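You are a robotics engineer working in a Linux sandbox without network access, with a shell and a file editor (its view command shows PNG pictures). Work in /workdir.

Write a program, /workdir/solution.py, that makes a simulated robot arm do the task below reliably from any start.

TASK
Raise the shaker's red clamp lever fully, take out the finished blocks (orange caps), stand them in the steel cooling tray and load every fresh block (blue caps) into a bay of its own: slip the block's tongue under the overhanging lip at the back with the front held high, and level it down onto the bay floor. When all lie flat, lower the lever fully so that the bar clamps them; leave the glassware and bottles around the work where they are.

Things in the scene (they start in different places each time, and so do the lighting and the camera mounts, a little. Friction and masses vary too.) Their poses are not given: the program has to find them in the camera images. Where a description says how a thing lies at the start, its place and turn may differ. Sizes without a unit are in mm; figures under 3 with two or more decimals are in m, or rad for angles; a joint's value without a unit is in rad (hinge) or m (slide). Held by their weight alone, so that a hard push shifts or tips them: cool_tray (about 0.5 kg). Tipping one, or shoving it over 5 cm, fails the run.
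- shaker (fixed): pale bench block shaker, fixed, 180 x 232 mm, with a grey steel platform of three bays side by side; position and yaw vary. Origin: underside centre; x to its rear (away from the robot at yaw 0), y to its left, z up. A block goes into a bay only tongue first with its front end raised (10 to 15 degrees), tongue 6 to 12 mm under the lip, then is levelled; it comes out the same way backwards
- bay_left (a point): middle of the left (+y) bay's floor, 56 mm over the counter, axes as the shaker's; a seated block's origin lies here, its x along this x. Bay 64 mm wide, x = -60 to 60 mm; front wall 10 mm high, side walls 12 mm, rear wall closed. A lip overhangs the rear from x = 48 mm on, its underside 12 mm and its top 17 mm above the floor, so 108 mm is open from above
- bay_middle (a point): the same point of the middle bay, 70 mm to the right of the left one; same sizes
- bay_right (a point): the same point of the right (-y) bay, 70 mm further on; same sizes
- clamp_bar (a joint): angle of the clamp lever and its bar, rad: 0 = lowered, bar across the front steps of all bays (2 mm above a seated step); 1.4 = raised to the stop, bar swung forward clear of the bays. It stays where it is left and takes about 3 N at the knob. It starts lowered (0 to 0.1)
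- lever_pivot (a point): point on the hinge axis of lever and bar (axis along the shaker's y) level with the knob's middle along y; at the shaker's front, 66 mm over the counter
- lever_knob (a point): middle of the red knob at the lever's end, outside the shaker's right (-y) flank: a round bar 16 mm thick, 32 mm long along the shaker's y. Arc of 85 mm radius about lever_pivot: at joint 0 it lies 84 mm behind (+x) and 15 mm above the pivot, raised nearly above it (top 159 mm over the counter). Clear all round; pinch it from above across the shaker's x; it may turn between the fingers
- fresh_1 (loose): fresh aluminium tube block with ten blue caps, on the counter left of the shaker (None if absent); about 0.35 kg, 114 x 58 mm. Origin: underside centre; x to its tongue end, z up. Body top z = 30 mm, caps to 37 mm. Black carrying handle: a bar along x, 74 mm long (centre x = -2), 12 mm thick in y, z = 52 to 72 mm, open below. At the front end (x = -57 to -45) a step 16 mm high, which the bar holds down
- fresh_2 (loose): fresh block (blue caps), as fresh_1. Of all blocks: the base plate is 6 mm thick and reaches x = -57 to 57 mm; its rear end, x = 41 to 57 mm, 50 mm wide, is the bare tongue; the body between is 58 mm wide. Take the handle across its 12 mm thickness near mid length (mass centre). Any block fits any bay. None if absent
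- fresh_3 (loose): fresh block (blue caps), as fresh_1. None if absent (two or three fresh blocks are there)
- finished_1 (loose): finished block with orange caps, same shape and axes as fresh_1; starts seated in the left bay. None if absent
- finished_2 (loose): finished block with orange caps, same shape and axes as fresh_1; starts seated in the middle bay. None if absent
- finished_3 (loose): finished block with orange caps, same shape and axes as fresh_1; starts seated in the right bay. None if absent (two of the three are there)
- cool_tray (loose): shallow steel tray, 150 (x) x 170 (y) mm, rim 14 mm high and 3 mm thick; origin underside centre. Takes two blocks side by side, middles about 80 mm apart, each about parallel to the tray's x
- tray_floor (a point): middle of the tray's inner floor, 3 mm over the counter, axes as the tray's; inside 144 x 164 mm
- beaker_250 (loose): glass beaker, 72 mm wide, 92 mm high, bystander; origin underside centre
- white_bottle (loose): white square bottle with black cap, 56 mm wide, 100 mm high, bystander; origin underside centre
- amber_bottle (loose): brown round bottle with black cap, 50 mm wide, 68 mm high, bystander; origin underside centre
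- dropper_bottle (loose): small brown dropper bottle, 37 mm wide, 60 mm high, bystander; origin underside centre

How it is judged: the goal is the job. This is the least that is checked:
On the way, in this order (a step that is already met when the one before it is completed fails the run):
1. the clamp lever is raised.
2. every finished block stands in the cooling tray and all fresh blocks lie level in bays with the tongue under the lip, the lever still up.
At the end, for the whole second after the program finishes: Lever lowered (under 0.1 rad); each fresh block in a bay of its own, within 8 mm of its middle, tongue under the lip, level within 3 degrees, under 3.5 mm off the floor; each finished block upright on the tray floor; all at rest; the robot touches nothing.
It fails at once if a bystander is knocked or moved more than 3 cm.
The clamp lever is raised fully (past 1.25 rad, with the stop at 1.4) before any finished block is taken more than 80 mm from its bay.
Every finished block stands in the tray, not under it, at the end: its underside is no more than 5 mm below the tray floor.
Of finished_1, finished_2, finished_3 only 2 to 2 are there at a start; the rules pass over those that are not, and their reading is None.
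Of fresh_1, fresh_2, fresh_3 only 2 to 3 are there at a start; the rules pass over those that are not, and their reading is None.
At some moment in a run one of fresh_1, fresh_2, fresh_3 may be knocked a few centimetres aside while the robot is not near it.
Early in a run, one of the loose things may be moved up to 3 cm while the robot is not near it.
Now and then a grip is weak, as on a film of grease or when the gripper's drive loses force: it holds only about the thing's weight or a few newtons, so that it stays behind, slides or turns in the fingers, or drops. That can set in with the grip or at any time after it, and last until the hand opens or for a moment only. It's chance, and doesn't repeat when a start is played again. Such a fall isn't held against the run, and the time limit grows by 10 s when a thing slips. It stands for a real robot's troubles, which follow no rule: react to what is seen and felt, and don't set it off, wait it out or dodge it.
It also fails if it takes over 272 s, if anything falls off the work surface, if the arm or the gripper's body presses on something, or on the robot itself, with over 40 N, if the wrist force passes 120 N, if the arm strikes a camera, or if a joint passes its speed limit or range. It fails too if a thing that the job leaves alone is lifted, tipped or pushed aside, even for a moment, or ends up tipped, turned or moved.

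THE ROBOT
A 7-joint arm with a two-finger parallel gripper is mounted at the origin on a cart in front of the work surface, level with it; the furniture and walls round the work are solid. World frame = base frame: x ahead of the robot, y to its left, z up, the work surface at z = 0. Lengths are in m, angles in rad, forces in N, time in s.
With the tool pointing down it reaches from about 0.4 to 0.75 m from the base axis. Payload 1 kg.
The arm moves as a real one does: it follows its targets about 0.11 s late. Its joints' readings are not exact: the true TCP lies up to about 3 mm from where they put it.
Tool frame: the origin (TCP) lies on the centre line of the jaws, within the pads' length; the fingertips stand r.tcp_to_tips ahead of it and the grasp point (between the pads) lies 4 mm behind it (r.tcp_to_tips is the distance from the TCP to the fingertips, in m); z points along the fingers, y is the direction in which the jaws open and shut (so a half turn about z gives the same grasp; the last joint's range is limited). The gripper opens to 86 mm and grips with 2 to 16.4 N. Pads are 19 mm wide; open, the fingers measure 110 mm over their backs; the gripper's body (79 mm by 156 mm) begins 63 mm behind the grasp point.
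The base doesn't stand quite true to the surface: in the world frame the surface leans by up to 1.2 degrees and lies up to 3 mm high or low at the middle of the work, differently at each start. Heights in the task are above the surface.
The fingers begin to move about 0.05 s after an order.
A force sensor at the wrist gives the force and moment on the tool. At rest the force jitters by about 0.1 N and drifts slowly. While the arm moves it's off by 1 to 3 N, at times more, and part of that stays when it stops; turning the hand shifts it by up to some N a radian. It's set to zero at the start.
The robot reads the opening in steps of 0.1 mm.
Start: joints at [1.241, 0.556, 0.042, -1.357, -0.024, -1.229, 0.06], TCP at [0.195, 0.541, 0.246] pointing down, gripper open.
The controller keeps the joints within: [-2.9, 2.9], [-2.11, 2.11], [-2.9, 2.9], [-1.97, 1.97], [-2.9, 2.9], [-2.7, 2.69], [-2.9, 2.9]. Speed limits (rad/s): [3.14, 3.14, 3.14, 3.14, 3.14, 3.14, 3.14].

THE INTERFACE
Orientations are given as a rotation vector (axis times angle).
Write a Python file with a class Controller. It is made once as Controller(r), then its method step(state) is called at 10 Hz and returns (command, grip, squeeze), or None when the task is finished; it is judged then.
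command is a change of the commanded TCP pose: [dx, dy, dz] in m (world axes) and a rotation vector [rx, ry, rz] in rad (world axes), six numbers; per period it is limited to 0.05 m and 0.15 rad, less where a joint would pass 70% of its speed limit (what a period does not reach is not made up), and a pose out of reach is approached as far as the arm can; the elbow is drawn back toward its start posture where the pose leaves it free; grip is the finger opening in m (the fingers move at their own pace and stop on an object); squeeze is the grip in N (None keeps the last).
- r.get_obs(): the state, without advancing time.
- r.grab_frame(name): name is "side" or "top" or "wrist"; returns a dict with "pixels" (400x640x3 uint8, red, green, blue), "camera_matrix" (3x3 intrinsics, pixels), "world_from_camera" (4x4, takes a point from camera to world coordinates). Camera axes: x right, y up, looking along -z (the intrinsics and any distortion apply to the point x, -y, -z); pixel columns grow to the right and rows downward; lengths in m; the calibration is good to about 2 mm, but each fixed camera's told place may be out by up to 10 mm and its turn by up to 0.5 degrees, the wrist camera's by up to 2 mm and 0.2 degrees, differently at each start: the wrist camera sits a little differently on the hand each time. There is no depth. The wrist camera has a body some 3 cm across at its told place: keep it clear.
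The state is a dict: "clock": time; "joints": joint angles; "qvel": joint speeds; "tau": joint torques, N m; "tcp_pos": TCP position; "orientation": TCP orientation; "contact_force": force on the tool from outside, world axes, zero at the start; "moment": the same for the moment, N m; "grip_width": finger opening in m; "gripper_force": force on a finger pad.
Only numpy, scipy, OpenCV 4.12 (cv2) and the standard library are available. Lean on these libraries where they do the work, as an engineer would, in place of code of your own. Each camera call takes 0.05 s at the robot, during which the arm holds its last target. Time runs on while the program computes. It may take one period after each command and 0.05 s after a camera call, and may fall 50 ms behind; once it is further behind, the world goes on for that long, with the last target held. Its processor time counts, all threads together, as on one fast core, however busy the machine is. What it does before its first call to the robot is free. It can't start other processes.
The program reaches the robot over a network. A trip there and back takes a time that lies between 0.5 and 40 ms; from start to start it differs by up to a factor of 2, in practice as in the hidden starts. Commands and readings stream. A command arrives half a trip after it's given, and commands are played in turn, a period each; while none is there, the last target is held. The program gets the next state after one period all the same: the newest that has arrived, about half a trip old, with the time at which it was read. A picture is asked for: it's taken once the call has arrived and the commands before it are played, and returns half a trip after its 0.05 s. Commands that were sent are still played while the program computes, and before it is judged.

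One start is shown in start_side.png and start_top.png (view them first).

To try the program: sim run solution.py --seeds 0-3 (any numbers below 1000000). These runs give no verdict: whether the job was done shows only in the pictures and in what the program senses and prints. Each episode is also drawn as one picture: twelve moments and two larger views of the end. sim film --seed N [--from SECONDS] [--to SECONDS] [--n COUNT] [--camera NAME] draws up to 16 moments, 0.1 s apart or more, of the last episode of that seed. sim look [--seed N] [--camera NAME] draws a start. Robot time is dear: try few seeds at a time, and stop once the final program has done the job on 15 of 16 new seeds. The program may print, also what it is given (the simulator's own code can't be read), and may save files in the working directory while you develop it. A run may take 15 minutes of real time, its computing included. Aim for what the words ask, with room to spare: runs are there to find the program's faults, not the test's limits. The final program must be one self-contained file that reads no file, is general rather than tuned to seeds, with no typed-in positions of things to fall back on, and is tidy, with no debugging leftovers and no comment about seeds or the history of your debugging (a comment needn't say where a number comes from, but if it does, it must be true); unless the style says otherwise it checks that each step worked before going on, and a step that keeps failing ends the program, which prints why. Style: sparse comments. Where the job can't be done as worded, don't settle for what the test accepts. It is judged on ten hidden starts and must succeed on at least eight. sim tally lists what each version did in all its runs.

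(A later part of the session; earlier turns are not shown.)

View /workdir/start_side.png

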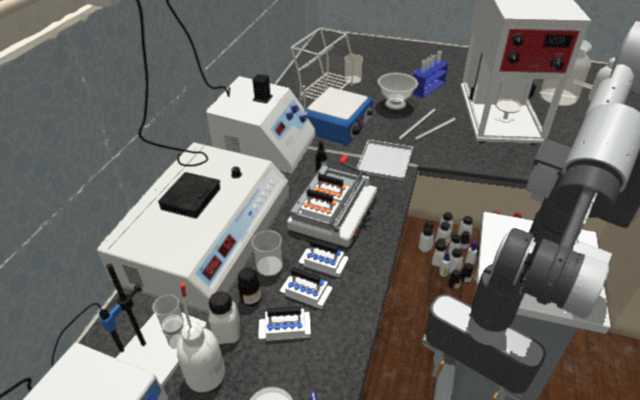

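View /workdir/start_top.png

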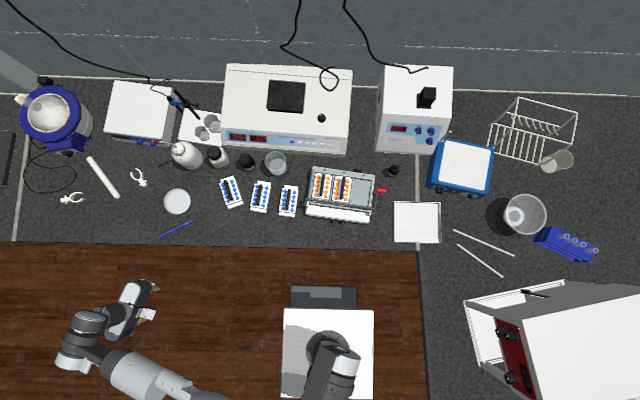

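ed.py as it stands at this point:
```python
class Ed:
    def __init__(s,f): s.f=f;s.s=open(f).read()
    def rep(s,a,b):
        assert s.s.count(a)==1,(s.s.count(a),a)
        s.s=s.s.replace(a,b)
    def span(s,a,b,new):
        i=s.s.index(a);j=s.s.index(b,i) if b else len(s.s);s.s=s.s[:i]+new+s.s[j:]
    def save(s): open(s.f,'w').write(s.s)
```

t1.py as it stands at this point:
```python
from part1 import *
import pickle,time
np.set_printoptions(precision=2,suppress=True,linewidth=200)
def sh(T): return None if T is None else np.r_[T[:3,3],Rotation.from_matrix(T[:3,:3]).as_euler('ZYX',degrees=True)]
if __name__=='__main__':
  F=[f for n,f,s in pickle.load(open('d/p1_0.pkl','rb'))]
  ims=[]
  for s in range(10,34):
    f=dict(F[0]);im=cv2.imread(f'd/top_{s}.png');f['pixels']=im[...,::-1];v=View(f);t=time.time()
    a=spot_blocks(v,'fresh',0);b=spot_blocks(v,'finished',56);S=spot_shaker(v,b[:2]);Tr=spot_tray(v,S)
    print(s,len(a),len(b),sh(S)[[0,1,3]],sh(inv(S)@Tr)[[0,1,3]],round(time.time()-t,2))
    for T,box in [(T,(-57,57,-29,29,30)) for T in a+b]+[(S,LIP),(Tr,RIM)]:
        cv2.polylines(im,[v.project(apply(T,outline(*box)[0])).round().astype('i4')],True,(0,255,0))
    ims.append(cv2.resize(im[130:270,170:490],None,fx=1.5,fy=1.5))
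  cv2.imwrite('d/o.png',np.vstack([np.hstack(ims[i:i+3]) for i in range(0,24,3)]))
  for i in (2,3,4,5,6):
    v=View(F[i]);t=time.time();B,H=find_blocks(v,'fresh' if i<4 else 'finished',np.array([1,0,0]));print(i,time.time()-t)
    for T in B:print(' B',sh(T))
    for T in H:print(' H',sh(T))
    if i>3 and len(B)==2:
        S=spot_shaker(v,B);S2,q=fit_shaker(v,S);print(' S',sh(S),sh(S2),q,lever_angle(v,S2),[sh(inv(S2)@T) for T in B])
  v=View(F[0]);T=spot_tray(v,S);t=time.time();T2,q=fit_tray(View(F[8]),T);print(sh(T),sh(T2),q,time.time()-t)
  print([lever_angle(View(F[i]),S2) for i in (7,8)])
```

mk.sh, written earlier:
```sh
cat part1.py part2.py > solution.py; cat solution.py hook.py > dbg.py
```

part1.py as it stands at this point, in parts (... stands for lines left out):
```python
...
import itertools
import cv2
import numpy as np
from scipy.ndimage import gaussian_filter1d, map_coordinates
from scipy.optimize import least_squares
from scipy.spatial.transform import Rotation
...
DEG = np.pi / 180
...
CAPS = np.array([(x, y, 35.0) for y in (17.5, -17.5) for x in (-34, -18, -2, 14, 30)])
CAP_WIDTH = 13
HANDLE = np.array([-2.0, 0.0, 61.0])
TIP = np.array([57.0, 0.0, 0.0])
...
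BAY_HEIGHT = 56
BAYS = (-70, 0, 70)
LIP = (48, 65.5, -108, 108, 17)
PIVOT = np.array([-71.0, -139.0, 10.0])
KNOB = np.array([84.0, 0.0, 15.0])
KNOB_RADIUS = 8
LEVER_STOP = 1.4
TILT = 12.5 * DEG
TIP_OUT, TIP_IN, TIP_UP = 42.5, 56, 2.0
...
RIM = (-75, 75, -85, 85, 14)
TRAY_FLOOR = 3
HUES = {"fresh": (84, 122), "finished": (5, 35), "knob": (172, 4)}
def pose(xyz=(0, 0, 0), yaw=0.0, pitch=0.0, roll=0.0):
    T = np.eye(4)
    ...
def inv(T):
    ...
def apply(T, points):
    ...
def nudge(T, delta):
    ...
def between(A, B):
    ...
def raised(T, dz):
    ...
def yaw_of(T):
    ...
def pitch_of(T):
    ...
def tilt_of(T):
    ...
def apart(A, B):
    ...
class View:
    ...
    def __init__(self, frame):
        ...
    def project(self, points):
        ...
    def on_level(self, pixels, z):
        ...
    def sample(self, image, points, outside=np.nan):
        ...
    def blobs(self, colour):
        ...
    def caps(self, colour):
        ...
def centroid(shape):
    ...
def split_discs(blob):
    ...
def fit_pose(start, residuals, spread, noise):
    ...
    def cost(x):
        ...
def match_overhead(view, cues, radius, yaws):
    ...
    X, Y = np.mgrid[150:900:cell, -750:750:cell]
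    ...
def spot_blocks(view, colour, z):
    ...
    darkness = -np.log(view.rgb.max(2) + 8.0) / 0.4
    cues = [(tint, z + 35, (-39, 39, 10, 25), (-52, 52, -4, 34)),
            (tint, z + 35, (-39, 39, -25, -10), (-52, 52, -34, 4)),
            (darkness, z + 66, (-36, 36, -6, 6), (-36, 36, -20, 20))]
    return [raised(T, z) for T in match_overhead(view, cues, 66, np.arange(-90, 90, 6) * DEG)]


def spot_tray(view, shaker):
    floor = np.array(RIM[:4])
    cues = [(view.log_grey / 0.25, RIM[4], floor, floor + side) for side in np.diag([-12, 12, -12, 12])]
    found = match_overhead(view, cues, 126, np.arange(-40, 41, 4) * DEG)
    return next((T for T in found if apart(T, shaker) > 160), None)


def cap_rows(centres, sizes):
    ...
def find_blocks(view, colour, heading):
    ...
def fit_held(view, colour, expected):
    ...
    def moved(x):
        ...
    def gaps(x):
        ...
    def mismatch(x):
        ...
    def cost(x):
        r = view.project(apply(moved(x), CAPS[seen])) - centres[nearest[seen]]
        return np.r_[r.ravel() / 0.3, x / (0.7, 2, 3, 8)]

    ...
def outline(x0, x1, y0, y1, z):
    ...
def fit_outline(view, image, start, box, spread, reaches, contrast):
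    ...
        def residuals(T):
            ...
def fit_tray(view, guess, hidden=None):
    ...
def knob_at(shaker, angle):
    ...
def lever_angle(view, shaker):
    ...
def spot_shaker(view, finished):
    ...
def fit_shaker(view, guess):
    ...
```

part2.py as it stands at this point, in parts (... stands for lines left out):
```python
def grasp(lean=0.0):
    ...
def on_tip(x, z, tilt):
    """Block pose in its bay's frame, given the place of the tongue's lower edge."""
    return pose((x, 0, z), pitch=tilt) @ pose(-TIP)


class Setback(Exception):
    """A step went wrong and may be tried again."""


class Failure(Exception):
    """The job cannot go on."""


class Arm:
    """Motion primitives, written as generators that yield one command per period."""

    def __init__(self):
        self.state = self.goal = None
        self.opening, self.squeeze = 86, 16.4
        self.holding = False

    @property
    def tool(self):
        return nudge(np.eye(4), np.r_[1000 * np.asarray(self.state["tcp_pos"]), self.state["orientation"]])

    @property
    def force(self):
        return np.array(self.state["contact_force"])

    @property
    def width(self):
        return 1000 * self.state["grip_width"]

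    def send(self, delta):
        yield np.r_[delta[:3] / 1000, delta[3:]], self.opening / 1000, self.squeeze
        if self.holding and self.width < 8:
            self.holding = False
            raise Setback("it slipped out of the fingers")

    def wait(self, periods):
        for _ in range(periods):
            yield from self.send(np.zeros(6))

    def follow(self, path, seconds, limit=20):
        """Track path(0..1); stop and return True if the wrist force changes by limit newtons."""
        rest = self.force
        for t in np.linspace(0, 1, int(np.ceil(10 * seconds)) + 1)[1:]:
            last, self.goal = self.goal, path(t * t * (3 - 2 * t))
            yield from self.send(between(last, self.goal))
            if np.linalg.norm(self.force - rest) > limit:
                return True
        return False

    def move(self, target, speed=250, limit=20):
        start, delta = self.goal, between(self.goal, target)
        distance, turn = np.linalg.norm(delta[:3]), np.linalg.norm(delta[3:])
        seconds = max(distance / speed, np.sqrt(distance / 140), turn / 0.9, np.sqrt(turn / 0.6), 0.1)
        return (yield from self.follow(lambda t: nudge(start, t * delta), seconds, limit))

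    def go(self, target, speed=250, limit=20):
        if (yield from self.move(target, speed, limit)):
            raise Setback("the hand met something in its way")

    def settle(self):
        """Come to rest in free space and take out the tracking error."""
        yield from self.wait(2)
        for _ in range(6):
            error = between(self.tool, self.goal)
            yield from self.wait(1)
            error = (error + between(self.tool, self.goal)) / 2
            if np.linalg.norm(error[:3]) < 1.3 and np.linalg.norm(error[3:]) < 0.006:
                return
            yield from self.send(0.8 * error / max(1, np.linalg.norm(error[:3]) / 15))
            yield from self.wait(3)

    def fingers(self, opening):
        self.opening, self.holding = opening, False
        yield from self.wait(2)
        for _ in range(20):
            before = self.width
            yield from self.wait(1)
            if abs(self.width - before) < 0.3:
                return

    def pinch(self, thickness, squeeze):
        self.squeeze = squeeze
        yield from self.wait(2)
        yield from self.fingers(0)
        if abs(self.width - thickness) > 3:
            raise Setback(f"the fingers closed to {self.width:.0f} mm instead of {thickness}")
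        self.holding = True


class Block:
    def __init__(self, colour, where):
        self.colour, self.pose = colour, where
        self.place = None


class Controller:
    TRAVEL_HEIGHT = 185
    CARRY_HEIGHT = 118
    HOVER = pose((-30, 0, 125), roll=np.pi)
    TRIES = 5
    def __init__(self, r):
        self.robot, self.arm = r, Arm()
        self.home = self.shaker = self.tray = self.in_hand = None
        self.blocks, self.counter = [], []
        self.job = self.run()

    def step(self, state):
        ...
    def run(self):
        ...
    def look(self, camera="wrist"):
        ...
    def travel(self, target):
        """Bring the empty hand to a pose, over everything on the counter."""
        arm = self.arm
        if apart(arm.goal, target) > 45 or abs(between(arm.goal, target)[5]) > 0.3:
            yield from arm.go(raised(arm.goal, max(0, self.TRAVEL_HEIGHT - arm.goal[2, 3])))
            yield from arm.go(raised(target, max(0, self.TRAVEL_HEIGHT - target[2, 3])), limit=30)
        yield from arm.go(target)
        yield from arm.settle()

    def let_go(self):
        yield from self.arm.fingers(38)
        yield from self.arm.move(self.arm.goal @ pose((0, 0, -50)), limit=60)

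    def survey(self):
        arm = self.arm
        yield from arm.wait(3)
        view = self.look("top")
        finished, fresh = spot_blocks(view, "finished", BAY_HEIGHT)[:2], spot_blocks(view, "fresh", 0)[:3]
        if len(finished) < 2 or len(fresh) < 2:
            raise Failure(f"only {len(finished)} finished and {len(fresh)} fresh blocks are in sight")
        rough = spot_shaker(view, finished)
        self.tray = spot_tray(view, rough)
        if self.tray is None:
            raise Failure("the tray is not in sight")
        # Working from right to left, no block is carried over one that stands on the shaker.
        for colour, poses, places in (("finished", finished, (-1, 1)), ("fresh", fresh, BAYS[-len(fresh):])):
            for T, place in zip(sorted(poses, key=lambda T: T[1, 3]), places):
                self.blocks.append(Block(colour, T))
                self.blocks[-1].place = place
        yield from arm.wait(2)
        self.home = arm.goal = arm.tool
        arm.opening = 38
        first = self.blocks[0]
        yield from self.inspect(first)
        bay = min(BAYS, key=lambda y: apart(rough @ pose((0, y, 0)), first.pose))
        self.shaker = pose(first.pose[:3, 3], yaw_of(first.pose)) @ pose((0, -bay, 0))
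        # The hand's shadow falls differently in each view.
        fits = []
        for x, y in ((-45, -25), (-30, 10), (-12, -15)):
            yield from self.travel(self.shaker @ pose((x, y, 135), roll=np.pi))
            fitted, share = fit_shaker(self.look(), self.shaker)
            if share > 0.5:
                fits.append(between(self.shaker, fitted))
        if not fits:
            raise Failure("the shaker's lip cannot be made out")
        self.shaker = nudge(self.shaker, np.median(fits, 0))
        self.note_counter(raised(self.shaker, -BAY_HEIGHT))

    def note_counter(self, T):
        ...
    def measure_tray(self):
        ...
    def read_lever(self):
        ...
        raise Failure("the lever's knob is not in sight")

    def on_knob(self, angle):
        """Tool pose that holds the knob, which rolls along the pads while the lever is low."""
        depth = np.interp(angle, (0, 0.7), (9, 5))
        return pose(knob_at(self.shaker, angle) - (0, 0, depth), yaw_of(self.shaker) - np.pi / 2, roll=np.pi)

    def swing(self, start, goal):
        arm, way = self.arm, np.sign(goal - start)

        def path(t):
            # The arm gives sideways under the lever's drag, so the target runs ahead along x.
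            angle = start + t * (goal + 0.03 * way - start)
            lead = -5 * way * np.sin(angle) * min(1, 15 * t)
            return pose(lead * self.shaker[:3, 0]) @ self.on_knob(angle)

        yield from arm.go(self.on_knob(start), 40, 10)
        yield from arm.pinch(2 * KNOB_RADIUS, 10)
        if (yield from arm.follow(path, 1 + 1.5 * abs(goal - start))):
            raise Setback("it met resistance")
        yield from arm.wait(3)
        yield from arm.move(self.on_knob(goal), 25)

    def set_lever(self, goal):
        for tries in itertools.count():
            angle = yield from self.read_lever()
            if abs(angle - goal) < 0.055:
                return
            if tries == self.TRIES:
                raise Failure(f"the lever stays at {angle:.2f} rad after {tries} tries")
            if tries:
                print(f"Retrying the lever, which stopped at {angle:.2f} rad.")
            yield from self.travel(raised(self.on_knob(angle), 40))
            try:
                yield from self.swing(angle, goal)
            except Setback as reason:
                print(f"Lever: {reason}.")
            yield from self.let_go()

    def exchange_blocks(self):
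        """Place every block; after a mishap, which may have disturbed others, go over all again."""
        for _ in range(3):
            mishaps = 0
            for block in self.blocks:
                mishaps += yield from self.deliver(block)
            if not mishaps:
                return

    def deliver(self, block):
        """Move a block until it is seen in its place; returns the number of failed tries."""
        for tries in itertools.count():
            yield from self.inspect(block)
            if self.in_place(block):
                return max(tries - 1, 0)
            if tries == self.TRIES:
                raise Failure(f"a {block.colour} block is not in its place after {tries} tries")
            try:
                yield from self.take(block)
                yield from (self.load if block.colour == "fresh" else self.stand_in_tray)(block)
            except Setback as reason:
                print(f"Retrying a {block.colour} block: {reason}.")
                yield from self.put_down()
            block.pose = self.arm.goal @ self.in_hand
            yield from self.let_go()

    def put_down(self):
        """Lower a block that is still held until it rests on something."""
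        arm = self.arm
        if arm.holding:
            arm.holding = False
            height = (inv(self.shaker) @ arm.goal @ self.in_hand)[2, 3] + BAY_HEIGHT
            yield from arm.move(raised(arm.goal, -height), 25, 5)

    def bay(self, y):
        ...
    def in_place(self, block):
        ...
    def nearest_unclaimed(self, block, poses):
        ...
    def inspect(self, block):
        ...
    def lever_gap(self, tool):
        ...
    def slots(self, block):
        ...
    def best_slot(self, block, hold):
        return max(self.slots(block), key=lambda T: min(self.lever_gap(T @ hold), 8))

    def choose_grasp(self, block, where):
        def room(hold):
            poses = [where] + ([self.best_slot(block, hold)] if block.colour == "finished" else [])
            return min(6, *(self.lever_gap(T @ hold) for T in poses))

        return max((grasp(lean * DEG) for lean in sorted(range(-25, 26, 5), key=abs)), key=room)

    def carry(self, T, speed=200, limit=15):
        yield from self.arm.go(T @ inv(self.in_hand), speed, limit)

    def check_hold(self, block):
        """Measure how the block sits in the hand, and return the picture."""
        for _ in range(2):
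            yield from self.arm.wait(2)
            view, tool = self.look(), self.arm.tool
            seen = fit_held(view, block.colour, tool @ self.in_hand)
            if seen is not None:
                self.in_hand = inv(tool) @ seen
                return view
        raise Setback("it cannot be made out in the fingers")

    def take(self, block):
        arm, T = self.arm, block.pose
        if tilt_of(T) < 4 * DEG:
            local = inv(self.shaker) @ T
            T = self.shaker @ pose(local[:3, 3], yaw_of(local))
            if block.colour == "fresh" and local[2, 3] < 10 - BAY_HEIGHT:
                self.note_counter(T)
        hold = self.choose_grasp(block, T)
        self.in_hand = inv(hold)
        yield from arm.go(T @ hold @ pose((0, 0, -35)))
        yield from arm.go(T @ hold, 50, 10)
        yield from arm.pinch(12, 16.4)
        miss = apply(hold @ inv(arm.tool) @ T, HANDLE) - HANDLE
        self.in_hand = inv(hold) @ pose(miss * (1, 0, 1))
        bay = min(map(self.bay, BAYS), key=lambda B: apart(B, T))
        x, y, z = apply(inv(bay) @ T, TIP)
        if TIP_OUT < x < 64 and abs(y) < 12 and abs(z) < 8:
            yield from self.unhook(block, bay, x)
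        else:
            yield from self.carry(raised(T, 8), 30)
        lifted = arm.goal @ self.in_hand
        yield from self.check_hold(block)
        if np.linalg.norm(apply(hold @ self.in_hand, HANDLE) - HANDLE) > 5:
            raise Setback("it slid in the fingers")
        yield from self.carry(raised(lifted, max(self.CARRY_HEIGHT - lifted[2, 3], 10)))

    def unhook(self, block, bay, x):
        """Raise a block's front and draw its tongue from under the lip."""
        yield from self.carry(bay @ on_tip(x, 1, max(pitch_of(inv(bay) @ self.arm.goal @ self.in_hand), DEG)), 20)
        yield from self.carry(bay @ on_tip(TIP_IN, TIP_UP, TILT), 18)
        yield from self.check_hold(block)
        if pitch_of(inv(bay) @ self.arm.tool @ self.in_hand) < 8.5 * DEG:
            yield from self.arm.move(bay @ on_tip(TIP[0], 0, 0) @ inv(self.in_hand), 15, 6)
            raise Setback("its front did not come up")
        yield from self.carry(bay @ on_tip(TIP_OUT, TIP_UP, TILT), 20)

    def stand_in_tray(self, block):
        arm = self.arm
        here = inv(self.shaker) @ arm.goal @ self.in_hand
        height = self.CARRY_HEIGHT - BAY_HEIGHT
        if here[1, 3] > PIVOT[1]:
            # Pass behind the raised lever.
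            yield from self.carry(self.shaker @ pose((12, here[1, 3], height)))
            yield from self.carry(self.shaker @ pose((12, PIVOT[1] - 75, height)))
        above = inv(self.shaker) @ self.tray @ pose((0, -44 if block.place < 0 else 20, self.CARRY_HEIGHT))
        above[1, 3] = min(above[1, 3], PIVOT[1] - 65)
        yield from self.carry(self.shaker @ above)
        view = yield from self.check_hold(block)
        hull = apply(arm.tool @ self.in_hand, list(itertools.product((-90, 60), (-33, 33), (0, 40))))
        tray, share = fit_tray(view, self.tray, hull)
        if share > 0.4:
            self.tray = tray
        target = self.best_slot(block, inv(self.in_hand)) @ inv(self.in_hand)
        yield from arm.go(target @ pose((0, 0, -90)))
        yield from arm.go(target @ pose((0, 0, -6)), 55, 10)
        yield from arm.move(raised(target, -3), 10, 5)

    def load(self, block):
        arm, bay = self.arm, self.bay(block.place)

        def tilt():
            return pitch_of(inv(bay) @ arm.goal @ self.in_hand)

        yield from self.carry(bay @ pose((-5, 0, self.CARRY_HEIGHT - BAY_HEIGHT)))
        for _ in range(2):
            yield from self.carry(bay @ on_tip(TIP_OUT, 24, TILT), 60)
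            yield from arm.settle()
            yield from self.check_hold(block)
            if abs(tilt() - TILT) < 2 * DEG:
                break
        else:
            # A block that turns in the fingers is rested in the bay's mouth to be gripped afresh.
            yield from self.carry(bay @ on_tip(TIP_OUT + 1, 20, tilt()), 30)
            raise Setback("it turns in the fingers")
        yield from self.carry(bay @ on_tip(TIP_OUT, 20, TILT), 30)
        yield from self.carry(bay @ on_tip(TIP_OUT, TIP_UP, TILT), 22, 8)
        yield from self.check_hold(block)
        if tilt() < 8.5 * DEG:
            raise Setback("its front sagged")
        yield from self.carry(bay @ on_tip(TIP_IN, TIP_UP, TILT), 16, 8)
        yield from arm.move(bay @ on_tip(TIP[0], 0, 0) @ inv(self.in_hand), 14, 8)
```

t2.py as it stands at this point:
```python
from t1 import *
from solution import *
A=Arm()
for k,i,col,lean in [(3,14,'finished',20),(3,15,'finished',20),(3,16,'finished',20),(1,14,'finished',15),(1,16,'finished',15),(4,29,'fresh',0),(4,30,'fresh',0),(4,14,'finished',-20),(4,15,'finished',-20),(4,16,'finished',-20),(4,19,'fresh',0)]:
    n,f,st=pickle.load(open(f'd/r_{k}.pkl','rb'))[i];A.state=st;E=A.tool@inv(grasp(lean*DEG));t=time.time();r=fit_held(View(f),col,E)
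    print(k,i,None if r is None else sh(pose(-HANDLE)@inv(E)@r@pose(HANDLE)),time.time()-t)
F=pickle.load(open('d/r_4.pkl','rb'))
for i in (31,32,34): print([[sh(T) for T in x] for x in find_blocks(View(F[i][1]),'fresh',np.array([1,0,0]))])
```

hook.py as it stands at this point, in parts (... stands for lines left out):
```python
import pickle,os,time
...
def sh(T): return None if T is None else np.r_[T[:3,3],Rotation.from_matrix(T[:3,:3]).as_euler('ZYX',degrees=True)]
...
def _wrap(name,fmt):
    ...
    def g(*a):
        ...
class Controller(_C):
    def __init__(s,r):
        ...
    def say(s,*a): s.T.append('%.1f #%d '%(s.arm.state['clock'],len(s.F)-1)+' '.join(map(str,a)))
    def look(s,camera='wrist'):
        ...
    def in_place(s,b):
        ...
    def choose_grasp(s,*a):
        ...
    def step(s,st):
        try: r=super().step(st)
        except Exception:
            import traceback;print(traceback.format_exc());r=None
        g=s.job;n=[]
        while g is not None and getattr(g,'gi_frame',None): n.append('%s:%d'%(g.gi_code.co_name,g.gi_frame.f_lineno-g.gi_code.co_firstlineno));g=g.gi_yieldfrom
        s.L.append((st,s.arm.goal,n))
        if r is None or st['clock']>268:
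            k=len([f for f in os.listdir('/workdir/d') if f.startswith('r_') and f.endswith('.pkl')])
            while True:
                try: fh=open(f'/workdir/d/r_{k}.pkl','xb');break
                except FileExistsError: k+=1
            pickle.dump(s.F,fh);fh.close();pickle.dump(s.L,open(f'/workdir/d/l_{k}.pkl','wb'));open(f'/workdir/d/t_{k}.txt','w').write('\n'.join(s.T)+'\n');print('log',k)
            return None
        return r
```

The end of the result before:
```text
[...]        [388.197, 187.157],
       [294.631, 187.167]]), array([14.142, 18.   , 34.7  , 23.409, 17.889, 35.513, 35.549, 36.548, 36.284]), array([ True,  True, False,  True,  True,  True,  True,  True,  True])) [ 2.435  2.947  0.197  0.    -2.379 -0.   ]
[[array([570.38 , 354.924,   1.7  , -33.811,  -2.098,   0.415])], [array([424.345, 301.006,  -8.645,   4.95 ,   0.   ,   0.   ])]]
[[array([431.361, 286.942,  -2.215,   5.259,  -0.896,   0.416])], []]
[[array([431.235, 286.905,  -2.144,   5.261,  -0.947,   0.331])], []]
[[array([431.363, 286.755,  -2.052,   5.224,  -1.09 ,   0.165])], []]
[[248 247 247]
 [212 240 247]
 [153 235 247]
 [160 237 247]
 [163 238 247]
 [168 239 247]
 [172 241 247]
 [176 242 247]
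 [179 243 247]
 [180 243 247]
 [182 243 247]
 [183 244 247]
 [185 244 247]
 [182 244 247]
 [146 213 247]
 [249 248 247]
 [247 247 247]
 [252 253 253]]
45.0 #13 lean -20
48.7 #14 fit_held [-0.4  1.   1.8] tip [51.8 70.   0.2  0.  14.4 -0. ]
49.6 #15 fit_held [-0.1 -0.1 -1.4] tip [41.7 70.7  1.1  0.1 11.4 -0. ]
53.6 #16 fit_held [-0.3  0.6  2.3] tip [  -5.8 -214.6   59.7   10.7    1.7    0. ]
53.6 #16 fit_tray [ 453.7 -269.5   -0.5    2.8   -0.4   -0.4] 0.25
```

```bash
cd /workdir; python3 - <<'E'
from ed import Ed
e=Ed('part1.py')
e.rep("(0.7, 2, 3, 8)","(1, 3, 3, 8)")
e.save()
e=Ed('part2.py')
e.rep("((-45, -25), (-30, 10), (-12, -15))","((-28, -25), (-20, 8), (-5, -10))")
e.rep("HOVER = pose((-30,","HOVER = pose((-38,")
e.span("    def swing","    def set_lever",'''    def swing(self, start, goal):
        """Turn the lever to just short of a stop, then feel for the stop."""
        arm, way = self.arm, np.sign(goal - start)

        def arc(a, b):
            def path(t):
                # The arm gives sideways under the lever's drag, so the target runs ahead along x.
                angle = a + t * (b - a)
                lead = -5 * way * np.sin(angle) * min(1, 10 * abs(angle - start))
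                return pose(lead * self.shaker[:3, 0]) @ self.on_knob(angle)
            return path

        yield from arm.go(self.on_knob(start), 40, 10)
        yield from arm.pinch(2 * KNOB_RADIUS, 10)
        near = goal - way * min(0.1, abs(goal - start))
        if (yield from arm.follow(arc(start, near), 0.6 + 1.6 * abs(near - start))):
            raise Setback("it met resistance")
        yield from arm.follow(arc(near, goal + 0.04 * way), 1.3, 7)

''')
e.rep('''    def let_go(self):
        yield from self.arm.fingers(38)
        yield from self.arm.move(self.arm.goal @ pose((0, 0, -50)), limit=60)''','''    def let_go(self):
        """Take the strain off the arm, open the fingers and back away."""
        arm = self.arm
        arm.holding = False
        yield from arm.wait(2)
        yield from arm.move(nudge(arm.goal, 0.7 * between(arm.goal, arm.tool)), limit=60)
        yield from arm.fingers(38)
        yield from arm.move(arm.goal @ pose((0, 0, -50)), limit=60)''')
e.rep("bay @ on_tip(TIP[0], 0, 0) @ inv(self.in_hand), 14, 8","bay @ on_tip(TIP_IN, 0, 0) @ inv(self.in_hand), 14, 8")
e.rep("def check_hold(self, block):","def check_hold(self, block, must_see=True):")
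e.rep('''        raise Setback("it cannot be made out in the fingers")
''','''        if must_see:
            raise Setback("it cannot be made out in the fingers")
        return view
''')
e.rep('''        yield from self.check_hold(block)
        if np.linalg.norm(apply(hold @ self.in_hand, HANDLE) - HANDLE) > 5:''','''        yield from self.check_hold(block, must_see=False)
        if apply(hold @ self.in_hand, HANDLE)[2] < HANDLE[2] - 4:''')
e.rep("self.carry(raised(T, 8), 30)","self.carry(raised(T, 10), 25)")
e.rep("view = yield from self.check_hold(block)","view = yield from self.check_hold(block, must_see=False)")
e.save()
E
sh mk.sh; cat > drop.py <<'E'

_D=Controller
class Controller(_D):
    plan=None
    def step(s,st):
        r=super().step(st)
        if r is None: return r
        if s.plan is None:
            for k in range(100):
                try: open(f'/workdir/d/lock_{k}','x');break
                except FileExistsError: pass
            s.plan=dict(PLANS[k%len(PLANS)]);s.left=0;print('plan',s.plan)
        names=[n.split(':')[0] for n in s.L[-1][2]]
        for ph in list(s.plan):
            if ph in names and s.arm.holding and (inv(s.shaker)@s.arm.tool)[1,3]<s.plan[ph]+25:
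                del s.plan[ph];s.left=2;s.say('DROP',ph)
        if s.left: s.left-=1;return r[0],.02,r[2]
        return r
E
(cat dbg.py drop.py; echo "PLANS=[{'stand_in_tray':-260,'load':170},{'stand_in_tray':-75,'load':40},{'stand_in_tray':-185,'load':0},{'load':105}]") > dbg_drop.py; sim run dbg_drop.py --seeds 3,40,41,42;  for k in $(seq 13 16); do echo == $k; grep -E "lever|in_place|None|DROP|lean -?[1-9]" d/t_$k.txt|cut -c1-100; done
```

```text
seed 3: ran (114.75 s, 2.08 s of it while the program computed)
  peaks (forces smoothed over 0.04 s; joint_speed as a share of its limit): {'wrist_N': 11.68, 'joint_speed': 0.36}
  printed:
    plan {'stand_in_tray': -260, 'load': 170}
    Retrying a finished block: it slipped out of the fingers.
    Retrying a finished block: it slid in the fingers.
    Retrying a fresh block: it slid in the fingers.
    Retrying a fresh block: it slipped out of the fingers.
    Stopped: a fresh block is lost or has fallen over.
    log 15
seed 40: ran (46.53 s, 2.41 s of it while the program computed)
  peaks (forces smoothed over 0.04 s; joint_speed as a share of its limit): {'wrist_N': 10.81, 'joint_speed': 0.34}
  printed:
    plan {'stand_in_tray': -75, 'load': 40}
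    Retrying a finished block: it slipped out of the fingers.
    Stopped: a finished block is lost or has fallen over.
    log 14
seed 41: ran (34.03 s, 2.02 s of it while the program computed)
  peaks (forces smoothed over 0.04 s; joint_speed as a share of its limit): {'wrist_N': 10.72, 'joint_speed': 0.63}
  printed:
    plan {'load': 105}
    Stopped: the tray's rim cannot be made out.
    log 13
seed 42: ran (149.02 s, 2.06 s of it while the program computed)
  peaks (forces smoothed over 0.04 s; joint_speed as a share of its limit): {'wrist_N': 19.72, 'joint_speed': 0.35}
  printed:
    plan {'stand_in_tray': -185, 'load': 0}
    Retrying a finished block: it slid in the fingers.
    Retrying a finished block: it slipped out of the fingers.
    Retrying a fresh block: it slipped out of the fingers.
    Done: finished blocks in the tray, fresh blocks clamped.
    log 16
seed 3 drawn, picture: /workdir/pics/film_19_3.png
seed 40 drawn, picture: /workdir/pics/film_19_40.png
seed 41 drawn, picture: /workdir/pics/film_19_41.png
seed 42 drawn, picture: /workdir/pics/film_19_42.png
4 run
== 13
11.8 #5 lever_angle 0.075
25.2 #6 lever_angle 1.43
== 14
10.6 #5 lever_angle 0.035
24.1 #6 lever_angle 1.42
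29.1 #8 in_place finished -1 False [ 0.3  1.7  1.9 -0.   0.2  0.2]
35.4 #10 DROP stand_in_tray
== 15
12.3 #5 lever_angle 0.07
25.6 #6 lever_angle 1.405
31.2 #8 in_place finished -1 False [ -1.1 -70.5   0.3   0.2  -1.2  -0.9]
38.7 #10 DROP stand_in_tray
45.5 #12 in_place finished -1 False [ -74.6 -270.7  -46.    -1.2   -7.1   -1. ]
52.7 #14 in_place finished -1 False [ -75.1 -271.7  -46.5   -1.4   -7.    -0.6]
62.7 #17 in_place finished -1 True [  1.2 -45.1   3.3  -0.   -0.8   0.1]
65.5 #18 in_place finished 1 False [ 0.7 -0.9  0.   0.2 -0.9 -0.6]
79.2 #22 in_place finished 1 True [-6.9 22.8  3.6 -0.1 -0.6  0.1]
87.0 #24 in_place fresh 0 False [ 39.6 394.8 -58.7 -35.7  -1.5   0.4]
92.2 #26 in_place fresh 0 False [ 40.1 396.8 -56.8 -35.9  -1.    0.6]
97.2 #27 DROP load
== 16
11.0 #5 lever_angle 0.07
24.3 #6 lever_angle 1.41
28.4 #8 in_place finished -1 False [-1.8 -0.   1.6  0.1 -0.1 -0.6]
36.6 #11 in_place finished -1 False [ 2.2 -0.5  0.9  0.  -0.4 -0.2]
43.3 #13 DROP stand_in_tray
49.7 #15 in_place finished -1 False [  -5.1 -174.4  -47.4  -25.9   -0.3  -14.9]
60.5 #18 in_place finished -1 True [  0.2 -46.1   3.7   0.1  -0.3   0.3]
63.5 #19 in_place finished 1 False [-1.  71.4  1.5  0.  -0.2 -0.4]
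77.3 #23 in_place finished 1 True [ 1.7 28.8  4.9  0.1 -0.6  0.3]
84.2 #26 in_place fresh 0 False [ -4.7 230.1 -53.8 -15.   -0.8  -0.2]
89.1 #27 DROP load
92.8 #29 in_place fresh 0 False [-13.5   2.2   6.6   0.2   5.   -0.1]
106.8 #34 in_place fresh 0 True [ 1.8 -1.9  1.5  0.  -0.8 -0.4]
109.8 #35 in_place fresh 70 False [-21.1 397.9 -56.3 -24.9  -0.6  -0. ]
122.5 #39 in_place fresh 70 True [ 1.4 68.1  1.4 -0.  -0.6 -0.4]
125.4 #40 in_place finished -1 True [ -0.8 -46.2   3.9   0.1  -0.3   0.4]
128.0 #41 in_place finished 1 True [ 1.4 28.8  4.8  0.1 -0.3  0.4]
130.6 #42 in_place fresh 0 True [ 1.8 -1.9  1.7  0.  -0.7 -0.3]
132.5 #43 in_place fresh 70 True [ 1.5 68.3  1.4 -0.1 -0.6 -0.1]
134.0 #44 lever_angle 1.42
147.6 #45 lever_angle 0.01
```

```bash
cd /workdir; cat d/t_13.txt; grep -B1 -A1 fit_held d/t_15.txt | sed -n 1,60p; sed -n 7,14p d/t_16.txt; python3 - <<'E'
import pickle,cv2,numpy as np
im=[pickle.load(open(f'd/r_{k}.pkl','rb'))[i][1]['pixels'][...,::-1] for k,i in [(13,0),(13,7),(14,11),(14,12),(15,28),(15,29),(15,12),(16,15)]]
cv2.imwrite('d/o.png',np.vstack([np.hstack(im[i:i+2]) for i in range(0,len(im),2)]))
E
```

View /workdir/d/o.png

```text
8.3 #2 fit_shaker [578.5 -18.9  60.5   6.2   0.1  -0.7] [-1.2  0.   2.8 -0.  -0.1  0.7] 0.72
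9.7 #3 fit_shaker [579.1 -19.3  61.2   6.2   0.    0.2] [-1.7  0.5  2.1 -0.  -0.  -0.2] 0.79
10.6 #4 fit_shaker [579.2 -19.1  60.7   6.1   0.1  -0.2] [-1.8  0.3  2.6  0.1 -0.1  0.2] 0.83
11.8 #5 lever_angle 0.075
25.2 #6 lever_angle 1.43
29.4 #7 fit_tray [146.3 759.9  -1.6  -3.8   0.   -0. ] 0.1
30.8 #8 fit_tray [143.6 771.9  -2.7  -3.7   0.1  -0.1] 0.14
32.5 #9 fit_tray [109.1 782.5  -5.   -3.9   0.1  -0.1] 0.22
31.2 #8 lean 0
34.7 #9 fit_held [-1.2  0.2 -0.9] tip [ 56.7 -68.5   2.9   0.1  11.5  -0. ]
35.7 #10 fit_held [-0.2 -0.3 -0.5] tip [ 44.5 -68.6   2.7   0.1  11.9   0.1]
38.7 #10 DROP stand_in_tray
--
45.5 #12 lean 0
48.3 #13 fit_held [-1.5 -8.7  3.2] tip [ -21.8 -269.9  -41.5   -1.3   -3.9   -0.9]
52.7 #14 in_place finished -1 False [ -75.1 -271.7  -46.5   -1.4   -7.    -0.6]
52.7 #14 lean 0
55.4 #15 fit_held [-0.   0.5 -0.1] tip [ -21.1 -270.5  -31.    -1.4   -6.9   -0.3]
57.2 #16 fit_held [-0.3 -0.2  0.2] tip [ -41.9 -301.8   62.4    0.4    0.2   -0.7]
57.2 #16 fit_tray [ 452.  -303.7   -5.6    2.4   -0.4   -0. ] 0.58
--
65.5 #18 lean 0
68.8 #19 fit_held [-1.   0.1 -1. ] tip [54.7  1.2  2.  -0.  11.5  0. ]
69.8 #20 fit_held [-0.3 -0.5 -0.6] tip [42.5  1.   2.4 -0.  11.8  0.1]
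73.7 #21 fit_held [ 0.2 -0.  -0. ] tip [ -42.  -238.1   61.9    0.6   -0.2   -0.7]
73.7 #21 fit_tray [ 453.  -303.6   -5.5    2.3   -0.5   -0.1] 0.59
--
87.0 #24 lean 0
89.6 #25 fit_held [-1.2 -6.6  0.2] tip [ 82.  361.3 -57.  -35.8   0.8  -0.3]
92.2 #26 in_place fresh 0 False [ 40.1 396.8 -56.8 -35.9  -1.    0.6]
92.2 #26 lean 0
94.9 #27 fit_held [-1.1  0.2 -0.4] tip [ 83.2 362.6 -49.7 -35.9  -0.1  -0.4]
97.2 #27 DROP load
28.4 #8 in_place finished -1 False [-1.8 -0.   1.6  0.1 -0.1 -0.6]
28.4 #8 lean 0
31.9 #9 fit_held [-0.7 -0.6 -2.9] tip [57.8  3.2  1.   0.1  9.7  0.1]
32.9 #10 fit_held [ 0.7 -4.2 -3.3] tip [47.8 -0.1  1.1 -0.   9.  -0. ]
36.6 #11 in_place finished -1 False [ 2.2 -0.5  0.9  0.  -0.4 -0.2]
36.6 #11 lean 0
39.9 #12 fit_held [-1.2  0.2 -2.9] tip [55.4  3.2  0.9  0.1 10.   0. ]
40.9 #13 fit_held [-0.3 -0.5 -1.2] tip [42.9  0.7  1.4  0.  11.4  0. ]
```

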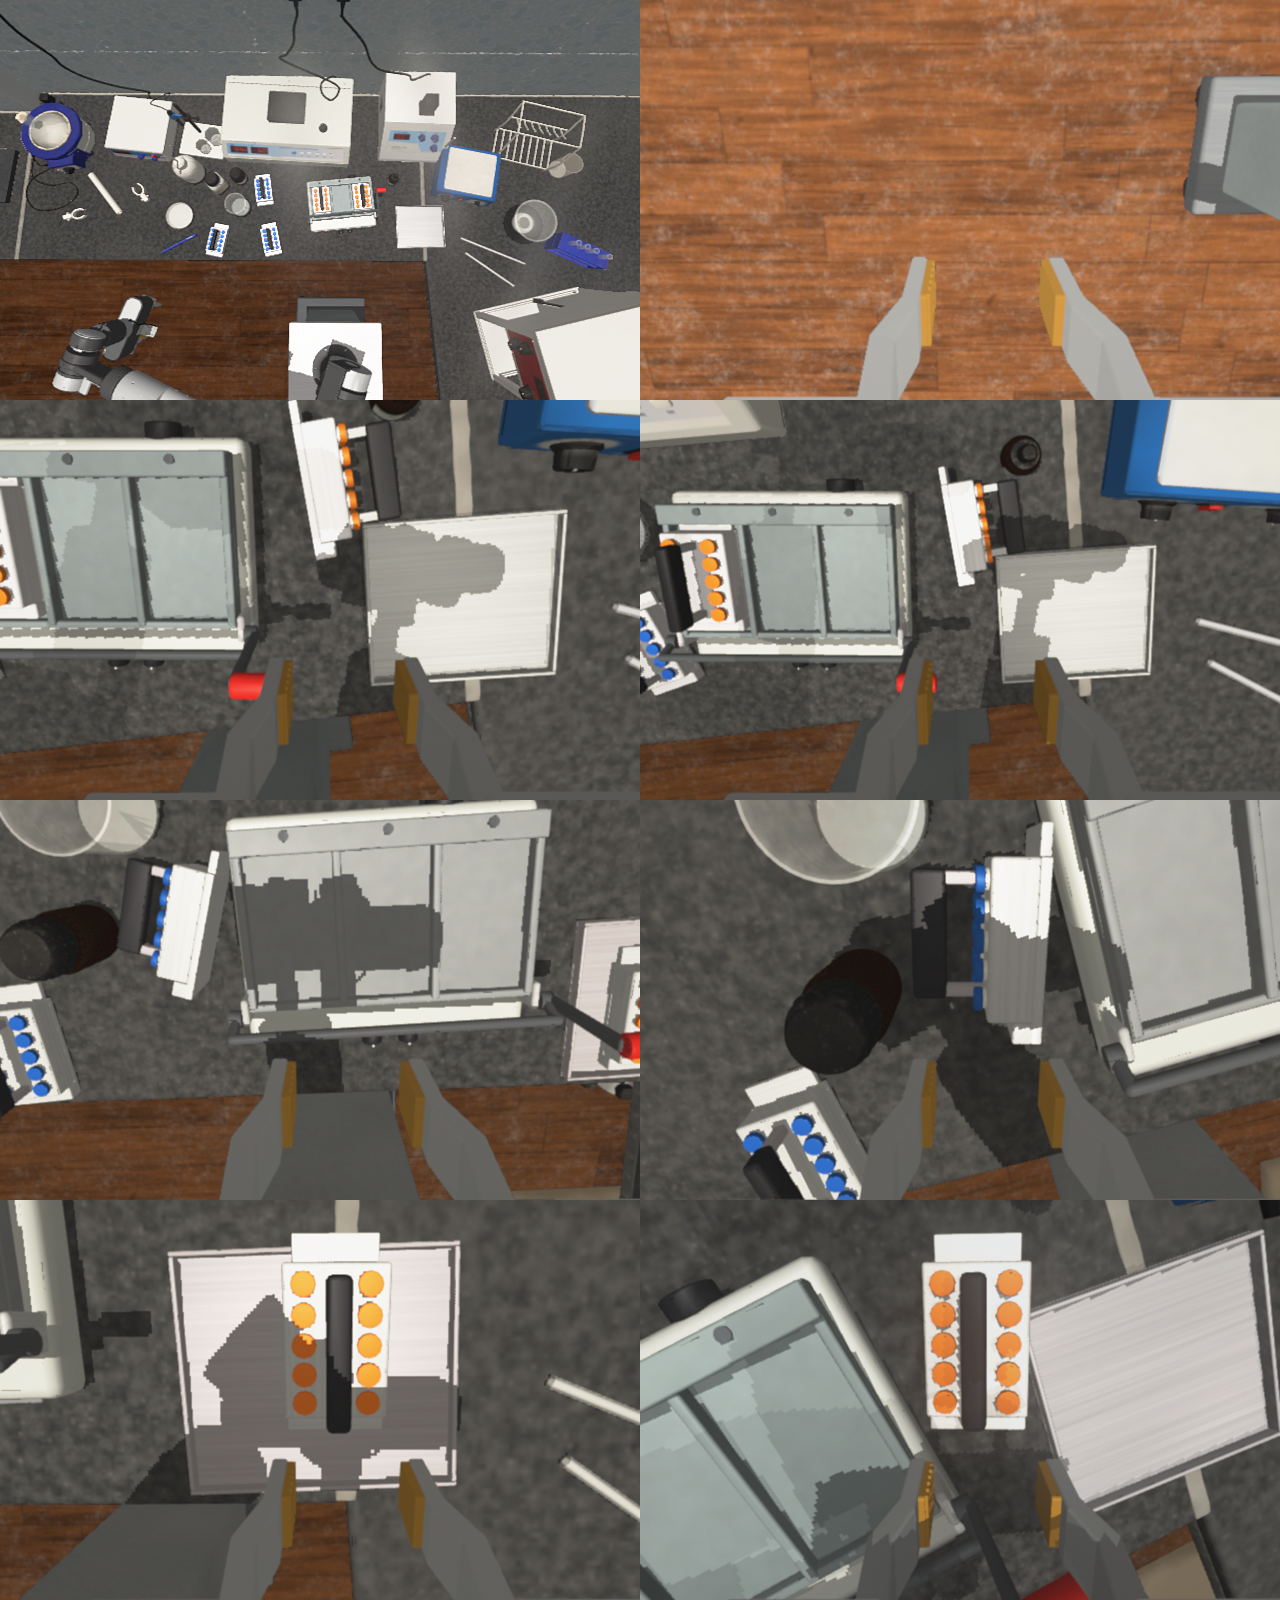

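```bash
cd /workdir; python3 - <<'E'
from ed import Ed
e=Ed('part1.py')
e.rep("    return next((T for T in found if apart(T, shaker) > 160), None)",'''    for T in found:
        x, y, _ = abs(T[:3, 3] - shaker[:3, 3])
        if x < 220 and 160 < y < 550:
            return T
    return None''')
e.rep('''def spot_tray(view, shaker):
''','''def spot_tray(view, shaker):
    """The best tray-sized bright patch on the counter beside the shaker."""
''')
e.save()
e=Ed('part2.py')
e.span("    def exchange_blocks","            if tries == self.TRIES:\n                raise Failure(f\"a {block",'''    def exchange_blocks(self):
        """Go over the blocks until a whole round finds each one in its place."""
        for _ in range(4):
            moves = 0
            for block in self.blocks:
                moves += yield from self.deliver(block)
            if not moves:
                return
        raise Failure("the blocks do not stay in their places")

    def deliver(self, block):
        """Move a block until it is seen in its place; returns the number of tries."""
        for tries in itertools.count():
            yield from self.inspect(block)
            if self.in_place(block):
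                return tries
''')
e.rep("self.home = self.shaker = self.tray = self.in_hand = None","self.home = self.shaker = self.tray = None\n        self.in_hand = inv(grasp())")
e.rep('''        return max((grasp(lean * DEG) for lean in sorted(range(-25, 26, 5), key=abs)), key=room)''','''        # The last held block showed how far the camera's picture is off the middle of the jaws.
        aside = pose((0, -self.in_hand[1, 3], 0))
        return max((grasp(lean * DEG) @ aside for lean in sorted(range(-25, 26, 5), key=abs)), key=room)''')
e.rep('''        yield from arm.go(T @ hold, 50, 10)''','''        yield from arm.settle()
        yield from arm.go(T @ hold, 50, 10)''')
e.rep('''        bay = min(map(self.bay''','''        yield from self.check_hold(block, must_see=False)
        gripped = self.in_hand
        bay = min(map(self.bay''')
e.span("        lifted = arm.goal @ self.in_hand","    def unhook",'''        for rise in (0, max(self.CARRY_HEIGHT - (arm.goal @ self.in_hand)[2, 3], 10)):
            yield from arm.go(raised(arm.goal, rise), limit=15)
            yield from self.check_hold(block, must_see=False)
            if apply(inv(gripped) @ self.in_hand, HANDLE)[2] < HANDLE[2] - 4:
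                raise Setback("it slid in the fingers")

''')
e.rep("raised(arm.goal, -height), 25, 5)","raised(arm.goal, -height), 35, 5)")
e.rep('''        for _ in range(2):
            yield from self.arm.wait(2)
            view, tool''','''        for _ in range(2):
            yield from self.arm.wait(2)
            view, tool''')
e.save()
E
sh mk.sh; cat > t3.py <<'E'
from t1 import *
import glob
for k in range(17):
    F=pickle.load(open(f'd/r_{k}.pkl','rb'));v=View(F[0][1]);L=pickle.load(open(f'd/l_{k}.pkl','rb'))
    b=spot_blocks(v,'finished',56);S=spot_shaker(v,b[:2]);print(k,sh(inv(S)@spot_tray(v,S))[[0,1,3]],np.abs([s['joints'] for s,_,_ in L]).max(0))
E
python3 t3.py; sim run dbg.py --seeds 41,43-45;  for k in $(seq 17 20); do echo == $k; grep -E "lever|in_place|None|DROP|lean -?[1-9]" d/t_$k.txt|cut -c1-100; done; grep held d/t_18.txt
```

```text
0 [ -22.1  -293.12    5.87] [1.24 0.86 0.33 1.76 0.21 1.4  1.44]
1 [ -28.75 -240.29   11.59] [1.24 0.96 0.37 1.8  0.22 1.7  1.43]
2 [ -92.13 -254.24   -6.49] [1.24 0.84 0.34 1.89 0.28 1.35 1.31]
3 [ -55.25 -249.57   -1.51] [1.24 1.01 0.39 1.92 0.22 1.8  1.32]
4 [ -45.91 -246.92   12.65] [1.24 0.93 0.69 1.97 1.24 1.49 1.81]
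5 [ -95.26 -258.04    1.51] [1.24 0.93 0.38 1.84 0.22 1.35 1.3 ]
6 [-111.75 -230.9    -3.43] [1.24 0.89 0.32 1.81 0.2  1.38 1.24]
7 [ -16.3  -292.98   11.43] [1.24 0.91 0.38 1.87 0.22 1.37 1.4 ]
8 [ -45.91 -246.92   12.65] [1.24 0.94 0.55 1.96 1.02 1.35 1.61]
9 [ -69. -283.    4.] [1.24 0.95 0.37 1.92 0.21 1.37 1.31]
10 [ -12.07 -252.23    6.3 ] [1.24 0.88 0.32 1.79 0.21 1.54 1.46]
11 [ -80.18 -237.54   -1.61] [1.24 0.91 0.35 1.86 0.21 1.33 1.29]
12 [ -27.41 -349.33    8.86] [1.24 0.96 0.38 1.81 0.22 1.58 1.43]
13 [-114.87 -282.85   -4.97] [1.39 1.17 0.85 1.84 0.76 1.81 1.63]
14 [ -74.74 -295.23    0.76] [1.24 0.82 0.4  1.82 0.2  1.5  1.42]
15 [ -95.26 -258.04    1.51] [1.24 0.94 0.39 1.85 0.22 1.35 1.29]
16 [ -57.45 -278.63   -1.61] [1.24 0.89 0.32 1.8  0.23 1.45 1.28]
seed 41: ran (81.04 s, 1.93 s of it while the program computed)
  peaks (forces smoothed over 0.04 s; joint_speed as a share of its limit): {'wrist_N': 17.39, 'joint_speed': 0.35}
  printed:
    Retrying a finished block: its front did not come up.
    Retrying a finished block: its front did not come up.
    Retrying a finished block: its front did not come up.
    Retrying a finished block: its front did not come up.
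    Stopped: a finished block is not in its place after 5 tries.
    log 17
seed 43: ran (146.67 s, 2.17 s of it while the program computed)
  peaks (forces smoothed over 0.04 s; joint_speed as a share of its limit): {'wrist_N': 22.1, 'joint_speed': 0.35}
  printed:
    Done: finished blocks in the tray, fresh blocks clamped.
    log 19
seed 44: ran (153.39 s, 2.15 s of it while the program computed)
  peaks (forces smoothed over 0.04 s; joint_speed as a share of its limit): {'wrist_N': 19.77, 'joint_speed': 0.35}
  printed:
    Retrying a fresh block: it slid in the fingers.
    Retrying a fresh block: it turns in the fingers.
    Done: finished blocks in the tray, fresh blocks clamped.
    log 20
seed 45: ran (127.07 s, 2.11 s of it while the program computed)
  peaks (forces smoothed over 0.04 s; joint_speed as a share of its limit): {'wrist_N': 19.42, 'joint_speed': 0.35}
  printed:
    Done: finished blocks in the tray, fresh blocks clamped.
    log 18
seed 41 drawn, picture: /workdir/pics/film_23_41.png
seed 43 drawn, picture: /workdir/pics/film_23_43.png
seed 44 drawn, picture: /workdir/pics/film_23_44.png
seed 45 drawn, picture: /workdir/pics/film_23_45.png
4 run
== 17
11.7 #5 lever_angle 0.07
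25.1 #6 lever_angle 1.425
29.0 #8 in_place finished -1 False [ -1.4 -69.6   3.5  -0.   -0.6  -2.3]
37.0 #11 in_place finished -1 False [  1.2 -69.7   3.   -0.4  -0.2  -2.1]
45.7 #14 in_place finished -1 False [  1.1 -70.8   2.8   0.7   0.   -2.1]
54.1 #17 in_place finished -1 False [  1.7 -69.6   3.4  -0.2  -0.3  -2.5]
64.9 #20 in_place finished -1 False [  1.6 -69.7   3.6   0.2  -0.5  -2.6]
79.6 #26 in_place finished -1 False [-124.5 -326.2  -41.5   -4.9   -0.5   -2.1]
== 18
11.8 #5 lever_angle 0.065
25.7 #6 lever_angle 1.41
29.9 #8 in_place finished -1 False [ -0.3 -69.6   1.2   0.   -0.2  -0.3]
45.2 #14 in_place finished -1 True [  0.8 -46.4   2.8  -0.   -0.1  -0.3]
48.2 #15 in_place finished 1 False [ 0.4 71.4  2.1 -0.  -0.1 -0. ]
63.7 #21 in_place finished 1 True [ 0.9 35.9  3.5  0.  -0.2 -0.8]
70.3 #23 in_place fresh 0 False [ 64.2 200.5 -53.2 -14.8  -0.4   0.5]
83.7 #29 in_place fresh 0 True [ 0.7 -0.   1.7 -0.1 -0.2  0.1]
86.7 #30 in_place fresh 70 False [ 40.7 429.1 -54.3  -1.6  -0.4   0.4]
100.5 #36 in_place fresh 70 True [ 0.7 69.3  1.7  0.  -0.6 -0.1]
103.6 #37 in_place finished -1 True [  0.2 -47.    3.2  -0.1  -0.4  -0.5]
106.2 #38 in_place finished 1 True [ 0.9 35.9  3.6 -0.  -0.3 -0.6]
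108.8 #39 in_place fresh 0 True [ 0.8  0.   1.7 -0.1 -0.3  0.1]
110.2 #40 in_place fresh 70 True [ 0.6 69.5  1.7 -0.  -0.3  0.2]
111.8 #41 lever_angle 1.415
125.7 #42 lever_angle 0.0
== 19
10.7 #5 lever_angle 0.045
24.1 #6 lever_angle 1.415
28.0 #8 in_place finished -1 False [ 0.2  1.1  1.2  0.1 -1.2 -0.3]
42.9 #14 in_place finished -1 True [  1.9 -46.3   3.9  -0.1  -0.7  -0.7]
45.8 #15 in_place finished 1 False [ 1.5 70.9  1.1  0.2 -1.2 -0.6]
60.9 #21 in_place finished 1 True [-5.2 21.9  3.9 -0.2 -0.8 -0.6]
64.4 #22 in_place fresh -70 False [-107.8  178.7  -56.     3.    -1.1   -0.6]
78.3 #28 in_place fresh -70 True [ -0.2 -70.8   1.3  -0.3  -0.9  -0.4]
81.1 #29 in_place fresh 0 False [-10.8 257.4 -55.8 -14.1  -1.   -0.3]
95.0 #35 in_place fresh 0 True [-0.2 -1.6  1.1 -0.3 -1.  -0.5]
101.8 #38 in_place fresh 70 False [  6.6 451.2 -56.6 -20.9  -0.9  -0.5]
118.0 #45 in_place fresh 70 True [-0.3 68.4  0.8 -0.1 -0.6 -0.6]
120.9 #46 in_place finished -1 True [  1.1 -46.7   3.5  -0.1  -0.7  -0.5]
123.5 #47 in_place finished 1 True [-5.2 21.8  4.  -0.2 -0.8 -0.6]
125.9 #48 in_place fresh -70 True [ -0.  -70.8   1.4  -0.3  -1.1  -0.5]
127.8 #49 in_place fresh 0 True [-0.3 -1.7  1.1 -0.3 -0.8 -0.8]
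129.2 #50 in_place fresh 70 True [-0.1 68.2  0.9 -0.1 -1.  -0.8]
130.8 #51 lever_angle 1.415
145.3 #52 lever_angle -0.015
== 20
11.6 #5 lever_angle 0.08
25.0 #6 lever_angle 1.435
29.0 #8 in_place finished -1 False [  0.7 -67.7   1.2  -0.   -1.   -0.3]
44.3 #14 in_place finished -1 True [  0.7 -46.6   3.9  -0.2  -0.7  -0.6]
47.7 #15 in_place finished 1 False [ 0.9  1.9  1.2 -0.  -1.3 -0.4]
62.6 #21 in_place finished 1 True [ 1.1 36.1  3.1 -0.2 -0.7 -0.3]
66.7 #22 in_place fresh 0 False [ 55.6 308.8 -56.3  -7.3  -1.2  -0.6]
72.8 #25 in_place fresh 0 False [ 54.1 308.5 -55.9  -7.5  -1.3  -0.1]
87.7 #31 in_place fresh 0 False [-10.7  -1.3   6.   -0.2   4.3  -1.1]
105.3 #38 in_place fresh 0 True [ 1.4 -1.4  1.  -0.  -0.7 -0.8]
110.9 #40 in_place fresh 70 False [-29.2 490.1 -58.3 -17.1  -1.1  -0. ]
125.2 #46 in_place fresh 70 True [ 1.5 69.9  1.6 -0.1 -0.5 -0.4]
128.2 #47 in_place finished -1 True [ -0.4 -46.9   3.2  -0.2  -0.5  -0.1]
130.7 #48 in_place finished 1 True [ 0.9 36.2  3.  -0.2 -0.5 -0.1]
133.3 #49 in_place fresh 0 True [ 1.4 -1.5  1.6 -0.  -0.4 -0.5]
136.3 #50 in_place fresh 70 True [ 1.7 69.9  1.6 -0.1 -0.7 -0.4]
138.5 #51 lever_angle 1.42
152.0 #52 lever_angle -0.015
32.6 #9 fit_held [-0.2 -0.3 -0. ] tip [ 56.6 -69.    1.   -0.   -0.1   0. ]
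34.0 #10 fit_held [-0.1 -0.1 -2.2] tip [ 57.8 -70.4   0.9  -0.1  10.4   0. ]
35.0 #11 fit_held [-0.  -0.  -0.1] tip [ 43.9 -69.4   1.7   0.1  12.3   0.1]
35.9 #12 fit_held [-0.1 -0.2 -0.1] tip [ 42.7 -70.9  47.7  -0.1  12.3  -0. ]
39.1 #13 fit_held [ 0.3 -0.1 -0.2] tip [ -68.5 -335.3   61.8    0.9   -0.3    0.3]
51.3 #16 fit_held [-0.3 -0.2 -0.3] tip [57.4 71.5  2.2 -0.  -0.3  0. ]
52.7 #17 fit_held [ 0.   0.1 -2.1] tip [57.6 70.2  1.9  0.  10.5  0. ]
53.8 #18 fit_held [ 0.  -0.1 -0. ] tip [42.6 70.1  1.8  0.  12.5 -0. ]
54.7 #19 fit_held [-0.  -0.2  0.1] tip [42.1 70.  48.6  0.  12.5  0. ]
58.2 #20 fit_held [ 0.1 -0.1 -0.4] tip [ -69.6 -270.9   62.5    1.    -0.4    0.2]
73.0 #24 fit_held [-0.9 -0.7 -0.3] tip [118.7 185.4 -54.5 -14.8  -0.5  -0.3]
73.9 #25 fit_held [-0.   0.  -0.4] tip [118.2 185.6 -45.  -14.7  -0.4  -0.4]
75.0 #26 fit_held [-0.2 -0.2  0.2] tip [118.8 185.6  61.2 -14.8  -0.4  -0.3]
77.6 #27 fit_held [ 0.1  0.2 -0.4] tip [43.2  0.1 25.   0.  12.   0. ]
79.0 #28 fit_held [0.  0.  0.2] tip [42.6 -0.3  2.2  0.  12.6 -0.1]
89.2 #31 fit_held [-1.2 -0.8 -0.9] tip [ 97.6 427.5 -54.6  -1.5  -1.1  -0.1]
90.1 #32 fit_held [-0.1  0.1 -0.7] tip [ 97.  427.1 -47.1  -1.5  -0.7  -0.2]
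91.3 #33 fit_held [-0.1 -0.2  0.4] tip [ 96.8 428.3  60.7  -1.6  -0.5   0. ]
94.5 #34 fit_held [0.3 0.2 0.1] tip [42.7 70.3 24.6  0.  12.5  0. ]
95.8 #35 fit_held [-0.1  0.  -0.1] tip [42.6 70.7  2.2  0.  12.4  0.1]
```

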